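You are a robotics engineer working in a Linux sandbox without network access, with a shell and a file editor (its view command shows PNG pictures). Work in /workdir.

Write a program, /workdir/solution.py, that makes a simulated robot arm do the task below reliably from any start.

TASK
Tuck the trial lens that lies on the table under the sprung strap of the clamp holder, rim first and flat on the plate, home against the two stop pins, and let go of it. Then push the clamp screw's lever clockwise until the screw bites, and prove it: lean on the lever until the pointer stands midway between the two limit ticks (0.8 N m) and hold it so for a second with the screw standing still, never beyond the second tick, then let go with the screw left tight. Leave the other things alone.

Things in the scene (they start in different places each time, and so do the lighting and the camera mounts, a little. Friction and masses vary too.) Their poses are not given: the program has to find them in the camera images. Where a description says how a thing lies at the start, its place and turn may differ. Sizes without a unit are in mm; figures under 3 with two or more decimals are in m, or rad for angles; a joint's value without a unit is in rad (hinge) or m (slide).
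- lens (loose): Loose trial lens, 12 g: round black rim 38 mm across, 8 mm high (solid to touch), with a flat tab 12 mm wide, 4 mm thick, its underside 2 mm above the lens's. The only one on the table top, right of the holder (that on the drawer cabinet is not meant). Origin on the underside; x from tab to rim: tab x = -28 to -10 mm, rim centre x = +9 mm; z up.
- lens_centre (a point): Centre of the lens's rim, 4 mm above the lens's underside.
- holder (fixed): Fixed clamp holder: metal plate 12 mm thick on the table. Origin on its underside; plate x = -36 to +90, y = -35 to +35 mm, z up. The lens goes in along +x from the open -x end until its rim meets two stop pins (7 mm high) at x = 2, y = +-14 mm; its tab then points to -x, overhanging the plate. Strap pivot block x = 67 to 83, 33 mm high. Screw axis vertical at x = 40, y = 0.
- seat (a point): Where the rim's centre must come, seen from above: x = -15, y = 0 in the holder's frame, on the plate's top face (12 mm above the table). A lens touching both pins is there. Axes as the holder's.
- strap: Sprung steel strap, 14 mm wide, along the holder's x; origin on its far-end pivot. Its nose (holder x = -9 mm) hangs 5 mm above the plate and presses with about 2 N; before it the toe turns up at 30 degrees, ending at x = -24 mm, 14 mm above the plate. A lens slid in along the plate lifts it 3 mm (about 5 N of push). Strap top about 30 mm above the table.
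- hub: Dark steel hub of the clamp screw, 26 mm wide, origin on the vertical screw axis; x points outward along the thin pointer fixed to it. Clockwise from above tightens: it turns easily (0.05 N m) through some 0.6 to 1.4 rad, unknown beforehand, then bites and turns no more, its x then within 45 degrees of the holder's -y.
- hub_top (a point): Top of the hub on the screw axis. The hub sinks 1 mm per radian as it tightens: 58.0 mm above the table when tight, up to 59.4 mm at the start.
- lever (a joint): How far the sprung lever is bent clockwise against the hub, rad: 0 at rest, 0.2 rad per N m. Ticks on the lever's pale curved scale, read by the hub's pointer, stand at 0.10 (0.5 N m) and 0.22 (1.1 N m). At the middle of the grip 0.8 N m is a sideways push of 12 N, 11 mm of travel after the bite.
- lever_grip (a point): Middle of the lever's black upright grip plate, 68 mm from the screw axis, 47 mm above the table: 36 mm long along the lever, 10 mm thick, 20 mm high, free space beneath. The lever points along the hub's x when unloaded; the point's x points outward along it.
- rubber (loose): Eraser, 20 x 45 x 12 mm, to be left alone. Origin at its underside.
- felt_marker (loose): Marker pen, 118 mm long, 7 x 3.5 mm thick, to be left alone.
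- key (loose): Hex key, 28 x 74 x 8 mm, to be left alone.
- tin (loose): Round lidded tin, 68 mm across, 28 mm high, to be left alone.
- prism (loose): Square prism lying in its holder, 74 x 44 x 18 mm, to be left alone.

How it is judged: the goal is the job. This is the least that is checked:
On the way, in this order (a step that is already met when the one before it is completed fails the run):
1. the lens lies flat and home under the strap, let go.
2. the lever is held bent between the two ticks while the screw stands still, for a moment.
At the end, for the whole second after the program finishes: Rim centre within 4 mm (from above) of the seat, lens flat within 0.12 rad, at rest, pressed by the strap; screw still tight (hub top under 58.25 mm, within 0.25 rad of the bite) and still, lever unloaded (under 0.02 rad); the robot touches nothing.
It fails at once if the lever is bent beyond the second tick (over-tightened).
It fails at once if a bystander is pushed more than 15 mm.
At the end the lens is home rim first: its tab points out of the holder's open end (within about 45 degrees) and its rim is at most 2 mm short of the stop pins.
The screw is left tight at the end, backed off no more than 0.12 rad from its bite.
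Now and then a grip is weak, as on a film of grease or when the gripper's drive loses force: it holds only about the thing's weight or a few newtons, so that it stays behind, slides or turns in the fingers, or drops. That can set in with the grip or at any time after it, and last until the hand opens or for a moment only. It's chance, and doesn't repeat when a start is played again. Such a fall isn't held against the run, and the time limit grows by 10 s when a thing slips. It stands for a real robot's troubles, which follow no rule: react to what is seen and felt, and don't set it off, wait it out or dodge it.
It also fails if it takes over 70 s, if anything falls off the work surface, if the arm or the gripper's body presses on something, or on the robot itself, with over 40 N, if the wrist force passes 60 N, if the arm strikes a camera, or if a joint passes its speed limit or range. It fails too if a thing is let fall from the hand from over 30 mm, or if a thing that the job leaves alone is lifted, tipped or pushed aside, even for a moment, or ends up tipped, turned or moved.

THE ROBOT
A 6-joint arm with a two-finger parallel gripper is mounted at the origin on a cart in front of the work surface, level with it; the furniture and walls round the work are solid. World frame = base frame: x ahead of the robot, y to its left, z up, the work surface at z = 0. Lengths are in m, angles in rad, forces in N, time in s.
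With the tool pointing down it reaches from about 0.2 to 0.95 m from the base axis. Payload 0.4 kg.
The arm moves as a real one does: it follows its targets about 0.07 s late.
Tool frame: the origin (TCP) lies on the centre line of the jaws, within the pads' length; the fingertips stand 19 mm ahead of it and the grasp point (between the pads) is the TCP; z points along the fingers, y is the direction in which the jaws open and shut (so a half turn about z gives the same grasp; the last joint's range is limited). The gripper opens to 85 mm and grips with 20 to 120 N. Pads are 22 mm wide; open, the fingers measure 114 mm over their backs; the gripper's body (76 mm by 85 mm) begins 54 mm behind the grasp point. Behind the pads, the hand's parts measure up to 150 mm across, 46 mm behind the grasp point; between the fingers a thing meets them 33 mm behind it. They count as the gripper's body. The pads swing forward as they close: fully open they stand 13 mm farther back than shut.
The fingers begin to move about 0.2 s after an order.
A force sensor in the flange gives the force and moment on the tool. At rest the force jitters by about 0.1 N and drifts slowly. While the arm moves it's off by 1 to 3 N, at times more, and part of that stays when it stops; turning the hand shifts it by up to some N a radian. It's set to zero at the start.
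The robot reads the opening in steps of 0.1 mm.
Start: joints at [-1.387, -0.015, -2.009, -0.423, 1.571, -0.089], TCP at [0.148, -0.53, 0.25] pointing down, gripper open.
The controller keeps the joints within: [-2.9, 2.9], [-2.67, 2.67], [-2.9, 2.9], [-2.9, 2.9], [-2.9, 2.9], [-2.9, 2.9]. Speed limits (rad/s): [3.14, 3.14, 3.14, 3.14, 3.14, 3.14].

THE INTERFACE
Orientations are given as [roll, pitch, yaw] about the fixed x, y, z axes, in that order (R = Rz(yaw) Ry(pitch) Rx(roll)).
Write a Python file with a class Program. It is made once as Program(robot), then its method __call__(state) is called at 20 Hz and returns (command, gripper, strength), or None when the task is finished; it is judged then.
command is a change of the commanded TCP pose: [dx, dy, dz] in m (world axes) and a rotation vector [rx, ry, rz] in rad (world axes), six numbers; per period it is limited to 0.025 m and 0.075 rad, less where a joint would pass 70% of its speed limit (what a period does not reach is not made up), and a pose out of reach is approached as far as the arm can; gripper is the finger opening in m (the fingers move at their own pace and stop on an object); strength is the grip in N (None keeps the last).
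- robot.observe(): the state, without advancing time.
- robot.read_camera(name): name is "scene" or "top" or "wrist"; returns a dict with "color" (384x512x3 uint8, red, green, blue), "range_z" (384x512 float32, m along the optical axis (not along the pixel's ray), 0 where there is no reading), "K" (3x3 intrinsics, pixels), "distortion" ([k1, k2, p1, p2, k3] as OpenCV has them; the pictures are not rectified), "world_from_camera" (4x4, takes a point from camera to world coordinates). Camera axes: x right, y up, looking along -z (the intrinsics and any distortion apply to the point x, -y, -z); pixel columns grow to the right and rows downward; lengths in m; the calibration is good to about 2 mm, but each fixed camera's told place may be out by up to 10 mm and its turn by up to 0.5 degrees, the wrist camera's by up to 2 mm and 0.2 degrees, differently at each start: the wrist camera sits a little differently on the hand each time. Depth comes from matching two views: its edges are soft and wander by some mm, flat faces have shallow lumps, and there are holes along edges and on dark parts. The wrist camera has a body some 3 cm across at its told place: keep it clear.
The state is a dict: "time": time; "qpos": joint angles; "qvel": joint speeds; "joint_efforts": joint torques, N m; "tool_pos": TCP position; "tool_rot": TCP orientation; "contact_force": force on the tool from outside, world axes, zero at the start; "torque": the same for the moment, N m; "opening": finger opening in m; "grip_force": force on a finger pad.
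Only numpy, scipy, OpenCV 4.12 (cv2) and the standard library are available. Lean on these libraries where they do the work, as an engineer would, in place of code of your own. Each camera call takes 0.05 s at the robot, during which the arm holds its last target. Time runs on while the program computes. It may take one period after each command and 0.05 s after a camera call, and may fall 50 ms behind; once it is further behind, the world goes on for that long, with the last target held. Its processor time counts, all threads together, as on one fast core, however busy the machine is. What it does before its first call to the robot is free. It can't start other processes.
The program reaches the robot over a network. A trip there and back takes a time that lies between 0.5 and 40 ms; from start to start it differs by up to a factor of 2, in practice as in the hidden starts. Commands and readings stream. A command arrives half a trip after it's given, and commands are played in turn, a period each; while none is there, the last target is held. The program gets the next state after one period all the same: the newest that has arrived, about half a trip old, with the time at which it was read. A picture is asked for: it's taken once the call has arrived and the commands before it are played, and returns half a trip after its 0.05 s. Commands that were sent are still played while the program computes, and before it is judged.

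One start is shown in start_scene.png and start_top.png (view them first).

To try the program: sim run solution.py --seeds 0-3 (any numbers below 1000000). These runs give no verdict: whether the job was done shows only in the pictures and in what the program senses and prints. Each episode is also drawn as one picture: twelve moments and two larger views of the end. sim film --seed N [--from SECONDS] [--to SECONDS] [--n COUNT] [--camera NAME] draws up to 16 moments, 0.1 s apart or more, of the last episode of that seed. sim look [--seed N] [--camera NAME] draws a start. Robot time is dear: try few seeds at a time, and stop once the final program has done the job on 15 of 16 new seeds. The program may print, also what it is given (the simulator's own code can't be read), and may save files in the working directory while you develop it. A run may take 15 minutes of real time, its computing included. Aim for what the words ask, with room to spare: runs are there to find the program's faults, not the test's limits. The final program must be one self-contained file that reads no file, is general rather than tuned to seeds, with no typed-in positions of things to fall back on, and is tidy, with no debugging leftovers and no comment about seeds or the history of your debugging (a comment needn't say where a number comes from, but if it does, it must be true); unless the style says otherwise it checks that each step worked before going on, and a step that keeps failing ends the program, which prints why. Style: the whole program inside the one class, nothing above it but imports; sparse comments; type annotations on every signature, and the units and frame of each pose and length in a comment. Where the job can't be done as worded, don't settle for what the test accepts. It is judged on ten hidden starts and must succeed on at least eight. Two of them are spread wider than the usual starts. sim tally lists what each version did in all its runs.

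View /workdir/start_scene.png

View /workdir/start_top.png

```bash
cd /workdir; ls -la; sim --help; sim run --help; sim look --help; sim film --help; nproc; python3 -c "import sys,numpy,scipy,cv2;print(sys.version,numpy.__version__,scipy.__version__)"; python3 -c "import matplotlib"
```

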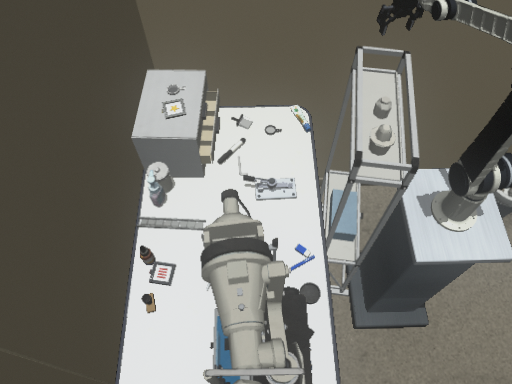

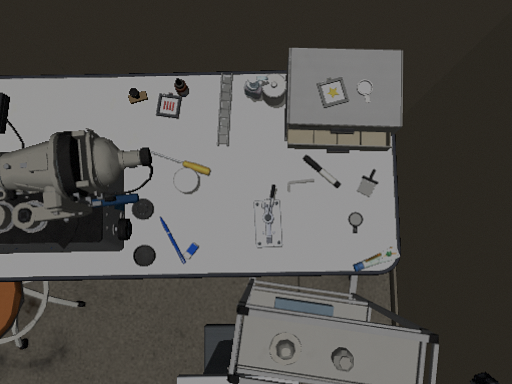

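```text
total 488
drwxr-xr-x  3 agent agent   4096 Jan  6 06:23 .
drwxr-xr-x 23 root  root    4096 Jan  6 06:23 ..
drwxr-xr-x  2 agent agent   4096 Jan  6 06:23 pics
-rw-r--r--  1 agent agent 234151 Jan  1  1970 start_scene.png
-rw-r--r--  1 agent agent 248185 Jan  1  1970 start_top.png
usage: sim [-h] {run,look,film,tally} ...

positional arguments:
  {run,look,film,tally}

options:
  -h, --help            show this help message and exit
usage: sim run [-h] [--seeds SEEDS] [--film] program

positional arguments:
  program

options:
  -h, --help     show this help message and exit
  --seeds SEEDS
  --film
usage: sim look [-h] [--seed SEED] [--camera CAMERA]

options:
  -h, --help       show this help message and exit
  --seed SEED
  --camera CAMERA
usage: sim film [-h] [--seed SEED] [--from START] [--to STOP] [--n N]
                [--camera CAMERA]

options:
  -h, --help       show this help message and exit
  --seed SEED
  --from START
  --to STOP
  --n N
  --camera CAMERA
4
3.13.15 (main, Aug  5 2026, 12:25:43) [GCC 15.3.0] 2.3.5 1.16.1
Traceback (most recent call last):
  File "<string>", line 1, in <module>
    import matplotlib
ModuleNotFoundError: No module named 'matplotlib'
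```

```bash
cd /workdir; mkdir -p d; cat > probe.py <<'E'
import numpy as np, pickle, os, time
class Program:
    def __init__(s, robot):
        s.r=robot
    def __call__(s, st):
        d={n:s.r.read_camera(n) for n in ('scene','top','wrist')}
        d['st']=st
        print(st)
        for n in ('scene','top','wrist'): print(n,d[n]['K'],d[n]['distortion'],d[n]['world_from_camera'])
        k=len(os.listdir('d'))
        pickle.dump(d,open(f'd/p{k}.pkl','wb'))
        return None
E
sim run probe.py --seeds 0; ls d pics; for s in 1 2 3; do sim look --seed $s --camera top; done; sim tally
```

```text
seed 0: ran (1.54 s)
  peaks (forces smoothed over 0.04 s; joint_speed as a share of its limit): {'wrist_N': 0.01, 'joint_speed': 0.0}
  printed:
    {'time': 0.0, 'qpos': array([-1.38720743, -0.01507203, -2.00878469, -0.41884742,  1.57205136,
           -0.0892111 ]), 'qvel': array([ 0.0004157 , -0.00081981, -0.00137388, -0.00117952, -0.00100191,
           -0.0001608 ]), 'joint_efforts': array([ 1.58816181e-02, -1.68332375e+01,  1.62456169e+01, -2.86671704e+00,
           -5.50901992e-03,  7.81105047e-03]), 'tool_pos': array([ 0.14826905, -0.52883066,  0.24959278]), 'tool_rot': array([-3.1399801 ,  0.00394092, -1.29799571]), 'contact_force': array([0., 0., 0.]), 'torque': array([-6.24446847e-05, -8.78616664e-04,  5.31484357e-04]), 'grip_force': 0.0, 'opening': 0.085375}
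    scene [[415.93260914   0.         252.65174822]
     [  0.         415.93260914 188.21443799]
     [  0.           0.           1.        ]] [-0.06529987  0.          0.          0.          0.        ] [[-0.99930593 -0.03538419  0.01164563  0.5978643 ]
     [ 0.03629673 -0.85457423  0.51805929  0.5538556 ]
     [-0.00837905  0.51812242  0.85526543  1.109572  ]
     [ 0.          0.          0.          1.        ]]
    top [[517.76320304   0.         255.87989459]
     [  0.         517.76320304 189.88498636]
     [  0.           0.           1.        ]] [0.0362252 0.        0.        0.        0.       ] [[-1.77717857e-04  9.95012443e-01 -9.97507271e-02  4.91123620e-01]
     [-9.99998933e-01 -3.21899753e-05  1.46052311e-03 -4.97959297e-02]
     [ 1.45002769e-03  9.97508802e-02  9.95011387e-01  1.37509183e+00]
     [ 0.00000000e+00  0.00000000e+00  0.00000000e+00  1.00000000e+00]]
    wrist [[351.89180766   0.         252.39321077]
     [  0.         351.89180766 194.06350449]
     [  0.           0.           1.        ]] [-0.04773981  0.          0.          0.          0.        ] [[-0.96286036  0.25930893  0.0752251   0.1815625 ]
     [-0.26999741 -0.92353421 -0.27237099 -0.59417088]
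     [-0.00115527 -0.28256581  0.95924722  0.3727861 ]
     [ 0.          0.          0.          1.        ]]
1 run
d:
p0.pkl

pics:
picture: /workdir/pics/look_1.png
picture: /workdir/pics/look_2.png
picture: /workdir/pics/look_3.png
version 1, probe.py: 1 runs, on seeds 0; peak wrist force 0 N, highest fall 0 mm, largest shift of a thing to be left alone 0 mm
The program as it stands hasn't run.
```

View /workdir/pics/look_1.png

View /workdir/pics/look_2.png

View /workdir/pics/look_3.png

```bash
cd /workdir; ls -la . d pics; cat > v.py <<'E'
import pickle,cv2,numpy as np,sys
d=pickle.load(open('d/p0.pkl','rb'))
c=d['top']['color'][:,:,::-1];z=d['top']['range_z']
a=cv2.resize(c[140:290,220:420],None,fx=5,fy=5,interpolation=cv2.INTER_CUBIC)
zz=z[140:290,220:420]
b=cv2.applyColorMap(np.uint8(np.clip((zz-1.28)/.13,0,1)*255),cv2.COLORMAP_JET)
b=cv2.resize(b,None,fx=5,fy=5,interpolation=cv2.INTER_NEAREST)
cv2.imwrite('v.png',np.vstack([a,b]));cv2.imwrite('w.png',d['wrist']['color'][:,:,::-1])
E
python3 v.py
```

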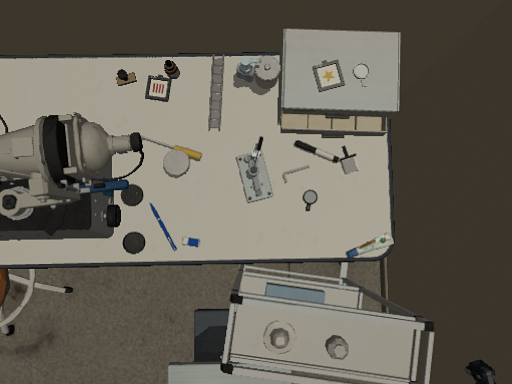

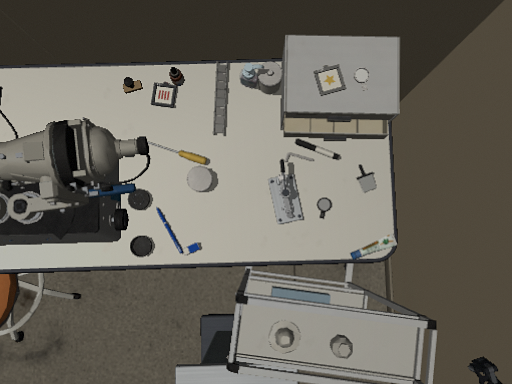

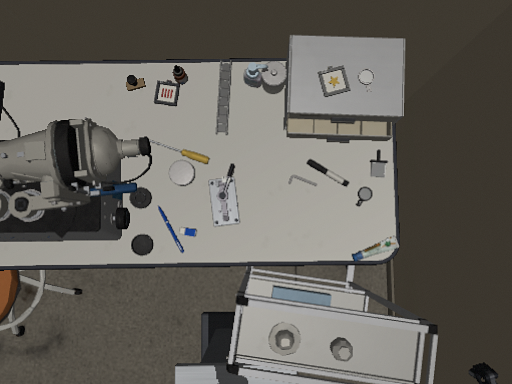

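```text
.:
total 496
drwxr-xr-x  4 agent agent   4096 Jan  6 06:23 .
drwxr-xr-x 23 root  root    4096 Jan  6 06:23 ..
drwxr-xr-x  2 agent agent   4096 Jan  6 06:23 d
drwxr-xr-x  2 agent agent   4096 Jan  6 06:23 pics
-rw-r--r--  1 agent agent    431 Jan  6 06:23 probe.py
-rw-r--r--  1 agent agent 234151 Jan  1  1970 start_scene.png
-rw-r--r--  1 agent agent 248185 Jan  1  1970 start_top.png

d:
total 4044
drwxr-xr-x 2 agent agent    4096 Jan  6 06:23 .
drwxr-xr-x 4 agent agent    4096 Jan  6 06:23 ..
-rw-r--r-- 1 agent agent 4130946 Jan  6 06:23 p0.pkl

pics:
total 740
drwxr-xr-x 2 agent agent   4096 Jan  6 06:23 .
drwxr-xr-x 4 agent agent   4096 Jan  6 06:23 ..
-rw-r--r-- 1 agent agent 247643 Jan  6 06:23 look_1.png
-rw-r--r-- 1 agent agent 249044 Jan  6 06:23 look_2.png
-rw-r--r-- 1 agent agent 248359 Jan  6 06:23 look_3.png
```

View /workdir/v.png

View /workdir/w.png

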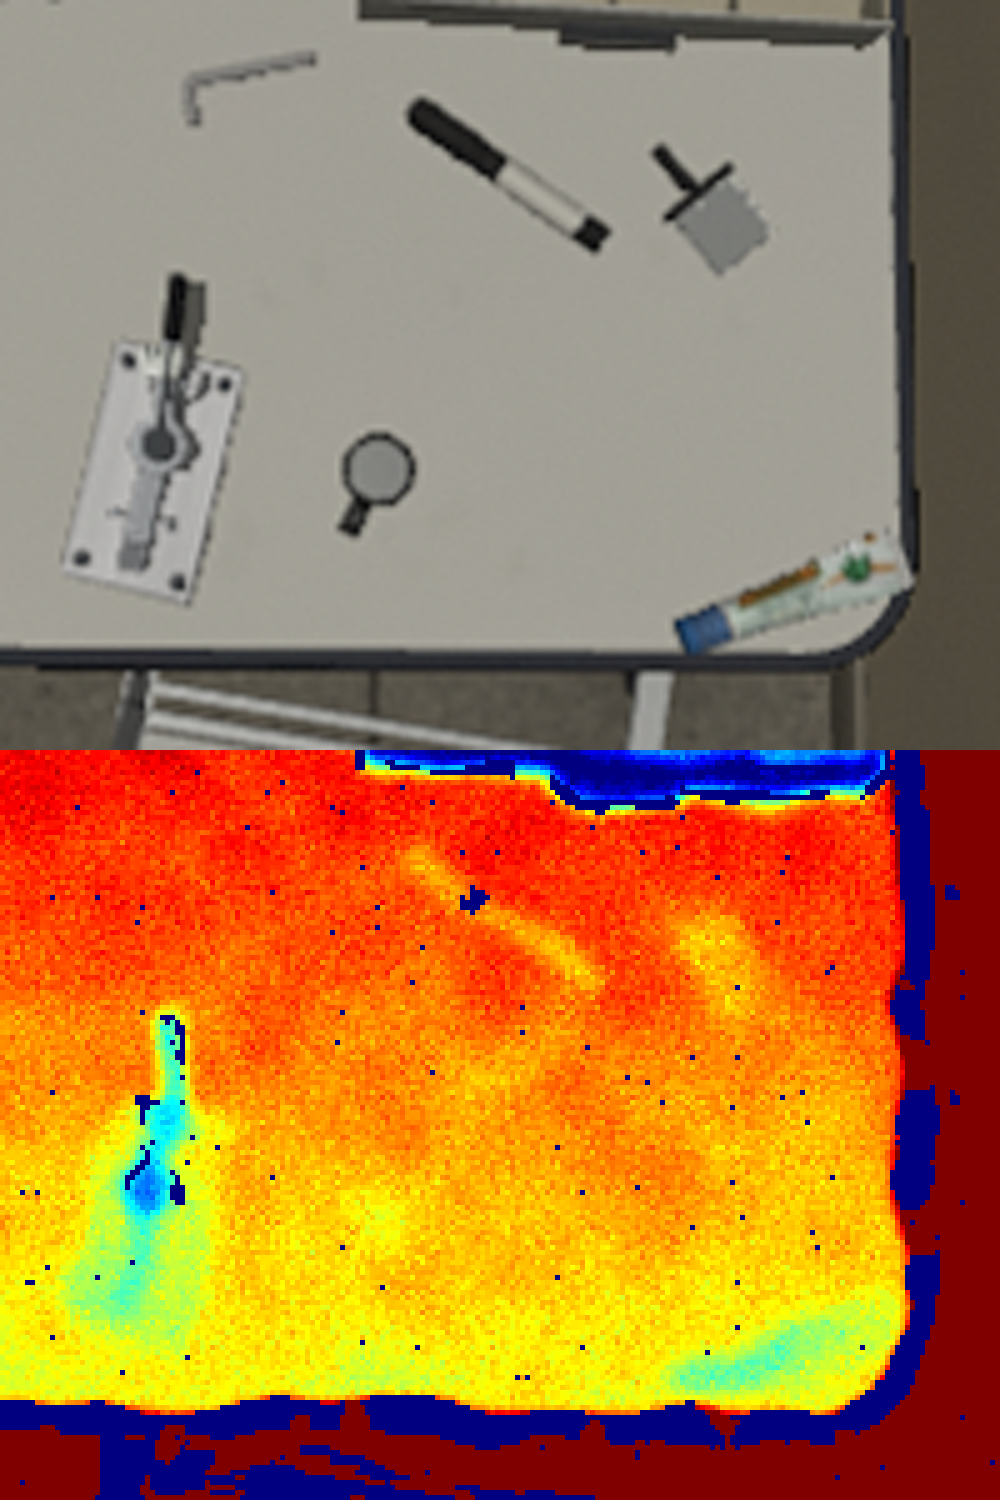

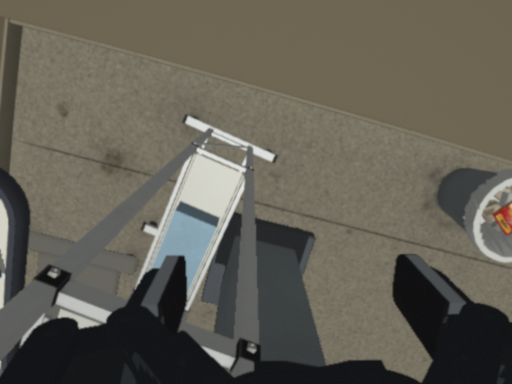

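```bash
cd /workdir; cat > u.py <<'E'
import pickle,cv2,numpy as np,sys
from scipy.spatial.transform import Rotation as R
def cloud(c):
    h,w=c['range_z'].shape
    uv=np.stack(np.meshgrid(np.arange(w),np.arange(h)),-1).reshape(-1,1,2).astype(np.float64)
    n=cv2.undistortPoints(uv,c['K'],np.array(c['distortion'])).reshape(-1,2)
    z=c['range_z'].ravel()
    p=np.c_[n[:,0]*z,-n[:,1]*z,-z];T=c['world_from_camera']
    return (p@T[:3,:3].T+T[:3,3])[z>0],c['color'].reshape(-1,3)[z>0]
def ortho(c,x0,x1,y0,y1,z,res):
    xs=np.arange(x1,x0,-res);ys=np.arange(y1,y0,-res)
    Y,X=np.meshgrid(ys,xs)
    P=np.stack([X,Y,np.full_like(X,z)],-1).reshape(-1,3)
    T=c['world_from_camera'];p=(P-T[:3,3])@T[:3,:3]*[1,-1,-1]
    uv=cv2.projectPoints(p,np.zeros(3),np.zeros(3),c['K'],np.array(c['distortion']))[0].reshape(*X.shape,2).astype(np.float32)
    return cv2.remap(c['color'],uv[...,0],uv[...,1],cv2.INTER_CUBIC)[:,:,::-1].copy()
E
cat > v.py <<'E'
from u import *
d=pickle.load(open('d/p0.pkl','rb'))
H=np.full((250,350),-.1)
for n in ('top','scene'):
    P,_=cloud(d[n]);i=((1.0-P[:,0])/.004).astype(int);j=((.6-P[:,1])/.004).astype(int)
    k=(i>=0)&(i<250)&(j>=0)&(j<350);np.maximum.at(H,(i[k],j[k]),P[k,2])
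im=cv2.resize(cv2.applyColorMap(np.uint8(np.clip((H+.1)/.5,0,1)*255),cv2.COLORMAP_JET),None,fx=3,fy=3,interpolation=0)
for x in np.arange(0,1,.1): cv2.putText(im,f'{x:.1f}',(0,int((1-x)/.004*3)),0,.5,(255,255,255))
for y in np.arange(-.7,.6,.1): cv2.putText(im,f'|{y:.1f}',(int((.6-y)/.004*3),12),0,.5,(255,255,255))
cv2.imwrite('v.png',im)
for x,y in[(.8,-.35),(.7,-.35),(.25,-.3),(.2,-.5),(.5,.35)]:
    i,j=int((1-x)/.004),int((.6-y)/.004);print(x,y,H[i-8:i+8,j-8:j+8].max())
s=d['st'];Rt=R.from_euler('xyz',s['tool_rot']).as_matrix();T=d['wrist']['world_from_camera']
print(Rt.T@(T[:3,3]-s['tool_pos']),Rt.T@T[:3,:3])
E
python3 v.py
```

View /workdir/v.png

```text
0.8 -0.35 0.2172255405831638
0.7 -0.35 0.11956165668728169
0.25 -0.3 0.2633343081658023
0.2 -0.5 0.3802452900774743
0.5 0.35 0.2055493724976969
[ 0.07140813 -0.01465677 -0.12345222] [[ 5.94454862e-04  9.60353615e-01  2.78784110e-01]
 [ 9.99999718e-01 -4.42753593e-04 -6.07117385e-04]
 [-4.59614709e-04  2.78784393e-01 -9.60353607e-01]]
```

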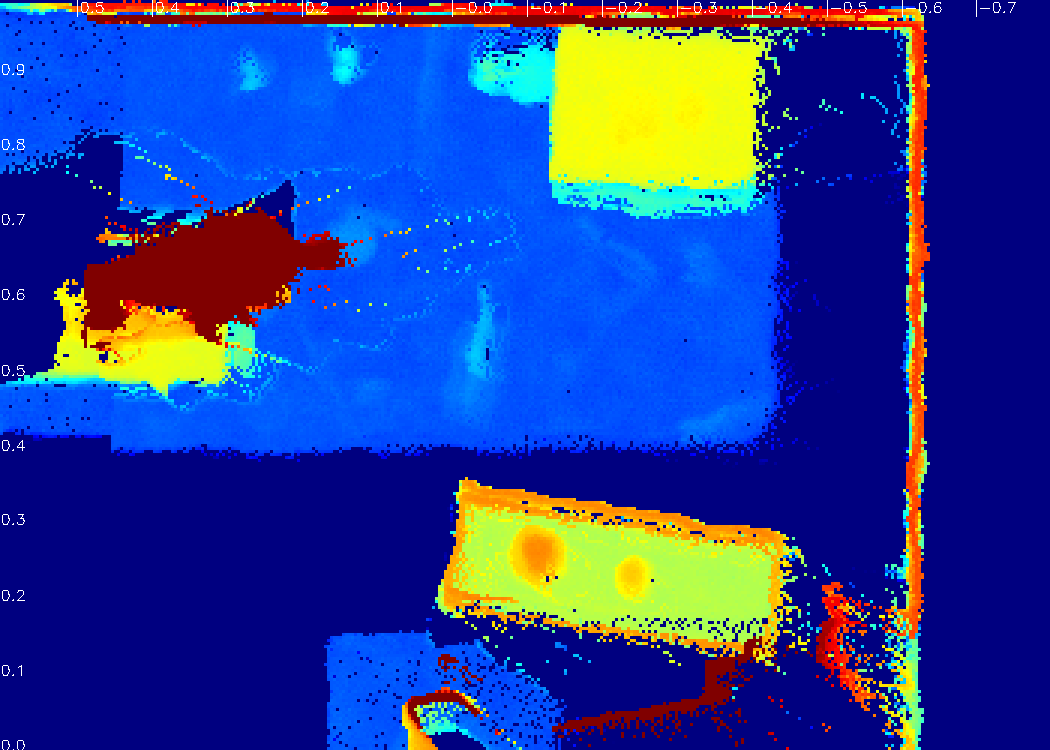

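```bash
cd /workdir; cat > probe.py <<'E'
import numpy as np, pickle, os, time
from scipy.spatial.transform import Rotation as R
class Program:
    def __init__(s, robot):
        s.r=robot; s.g=s.run(); s.open=.085; s.pics=[]; s.log=[]
    def __call__(s, st):
        s.st=st; s.log.append(st)
        c=next(s.g,None)
        if c is None:
            pickle.dump((s.pics,s.log),open(f'd/q{len(os.listdir("d"))}.pkl','wb')); return None
        return c,s.open,None
    def go(s,p,yaw,v=.3):
        p=np.array(p);Rg=R.from_euler('xyz',[np.pi,0,yaw]);dr=(Rg*s.R.inv()).as_rotvec();dp=p-s.p
        n=int(max(np.linalg.norm(dp)/v,np.linalg.norm(dr)/.9,.3)*1.5*20)
        t=np.linspace(0,1,n+1);t=t*t*(3-2*t)
        for k in np.diff(t): yield np.r_[dp,dr]*k
        s.p=p;s.R=Rg
    def look(s):
        for _ in range(6): yield np.zeros(6)
        c=s.r.read_camera('wrist');c['st']=s.r.observe();s.pics.append(c)
        print(s.st['time'],s.st['tool_pos']-s.p,s.st['tool_rot'],s.st['contact_force'],s.st['torque'],s.st['qpos'],s.st['opening'])
    def run(s):
        np.set_printoptions(precision=4,suppress=True,linewidth=200)
        s.p=s.st['tool_pos'];s.R=R.from_euler('xyz',s.st['tool_rot'])
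        s.pics.append(s.r.read_camera('top'))
        yield from s.go([.155,-.51,.36],-1.3)
        yield from s.go([.49,-.12,.36],0)
        yield from s.look()
        yield from s.go([.49,-.12,.2],0)
        yield from s.look()
        yield from s.go([.49,-.03,.12],0)
        yield from s.look()
        yield from s.go([.49,-.03,.09],0)
        yield from s.look()
        yield from s.go([.49,-.16,.10],0)
        yield from s.look()
        yield from s.go([.50,-.16,.06],0)
        yield from s.look()
        s.open=0
        yield from s.go([.53,-.1,.11],0)
        yield from s.go([.53,-.1,.11],1)
        yield from s.look()
E
sim run probe.py --seeds 0; ls d pics
cat > v.py <<'E'
from u import *
p,l=pickle.load(open('d/q1.pkl','rb'))
ims=[c['color'][:,:,::-1] for c in p]
cv2.imwrite('v.png',np.vstack([np.hstack(ims[i:i+3]) for i in (2,5)]))
P,_=cloud(pickle.load(open('d/p0.pkl','rb'))['wrist']);k=(P[:,1]<-.6)&(P[:,2]>-.3);print(np.percentile(P[k,1],[5,50,95]))
E
python3 v.py
```

View /workdir/v.png

```text
seed 0: stopped at 6.11 s: the arm or the gripper's body pressed on something with over 40 N (arm forearm on trolley_c6) (6.11 s)
  peaks (forces smoothed over 0.04 s; joint_speed as a share of its limit): {'wrist_N': 3.55, 'joint_speed': 0.25}
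  printed:
    3.4667 [-0.0001 -0.0004  0.0006] [ 3.1405 -0.0037  0.0011] [-9.1969 -4.081  -0.2402] [-0.1293  0.3159  0.064 ] [-0.3383 -0.2136 -1.9156 -0.1351  1.571  -0.3394] 0.085
    4.65 [ 0.0006 -0.002   0.0017] [ 3.1394 -0.0058 -0.0014] [-8.3454 -3.8938  0.0533] [-0.1267  0.2964  0.0633] [-0.3406 -0.064  -2.1878 -0.5592  1.5706 -0.3393] 0.085
    5.6333 [-0.0003  0.0002  0.0006] [ 3.1404 -0.0038 -0.0005] [-8.6688 -4.3842 -0.0333] [-0.1437  0.2998  0.0734] [-0.1607  0.059  -2.3088 -0.801   1.5703 -0.1601] 0.085
seed 0 drawn, picture: /workdir/pics/film_2_0.png
1 run
d:
p0.pkl

pics:
film_2_0.png
look_1.png
look_2.png
look_3.png
Traceback (most recent call last):
  File "/workdir/v.py", line 2, in <module>
    p,l=pickle.load(open('d/q1.pkl','rb'))
                    ~~~~^^^^^^^^^^^^^^^^^
FileNotFoundError: [Errno 2] No such file or directory: 'd/q1.pkl'
```

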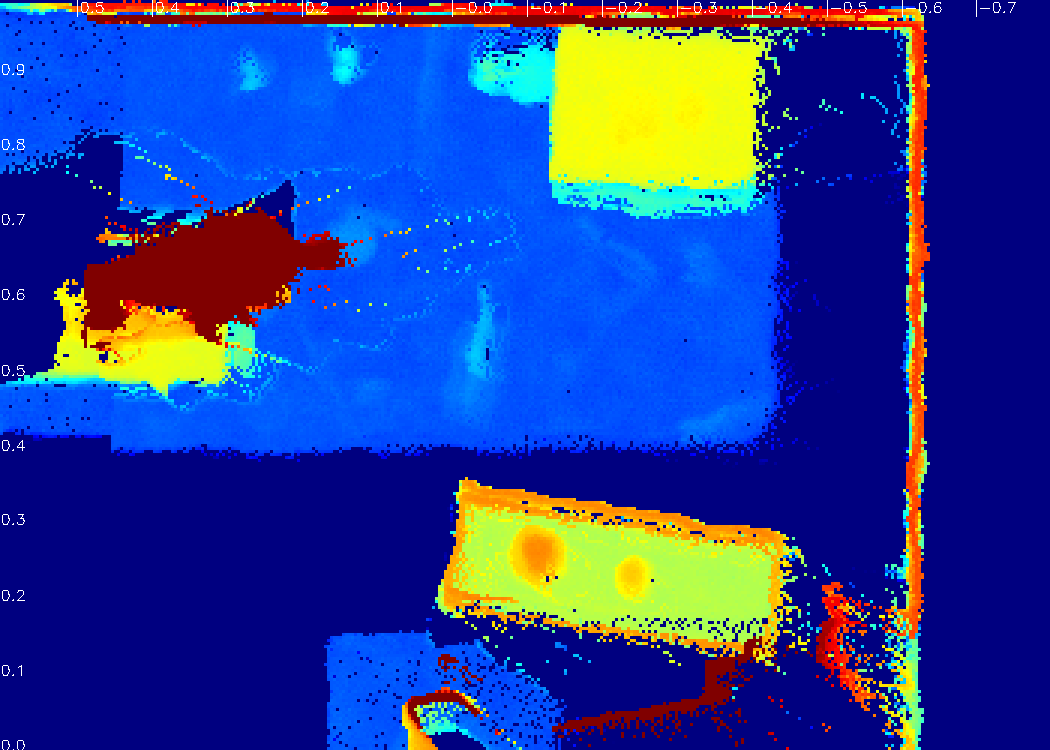

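View /workdir/pics/film_2_0.png

```bash
cd /workdir; sim look --seed 0 --camera xx; sim film --seed 0 --from 5.5 --to 6.1 --n 2 --camera scene;  sim film --seed 0 --from 3.4 --to 6.1 --n 6 --camera wrist; ls pics
```

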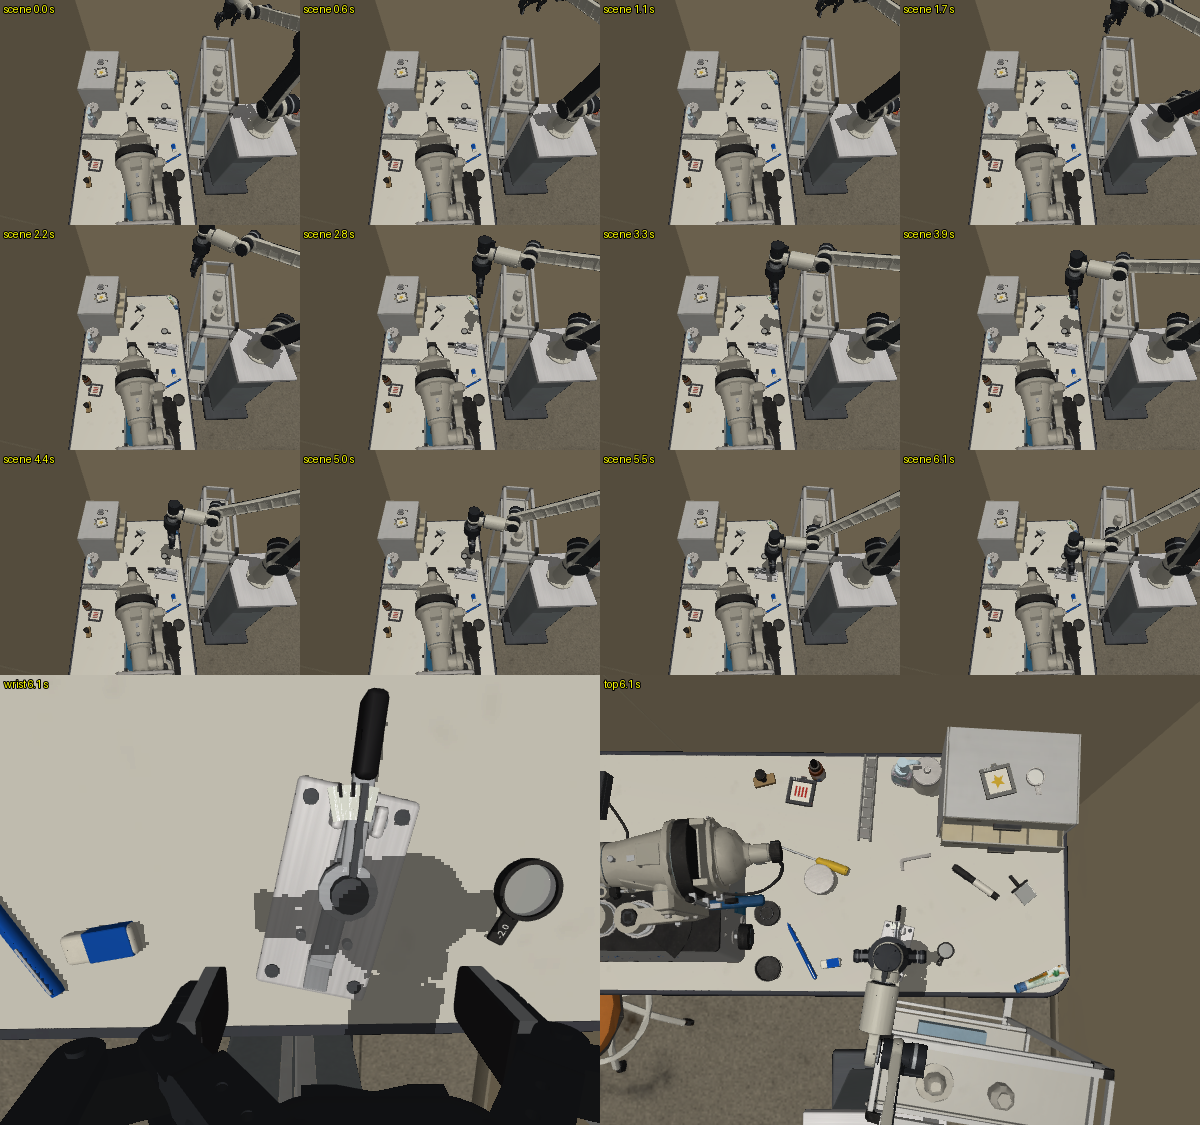

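```text
picture: /workdir/pics/part_0_0.png
picture: /workdir/pics/part_1_0.png
film_2_0.png
look_1.png
look_2.png
look_3.png
part_0_0.png
part_1_0.png
refused: cameras: scene, top, wrist
```

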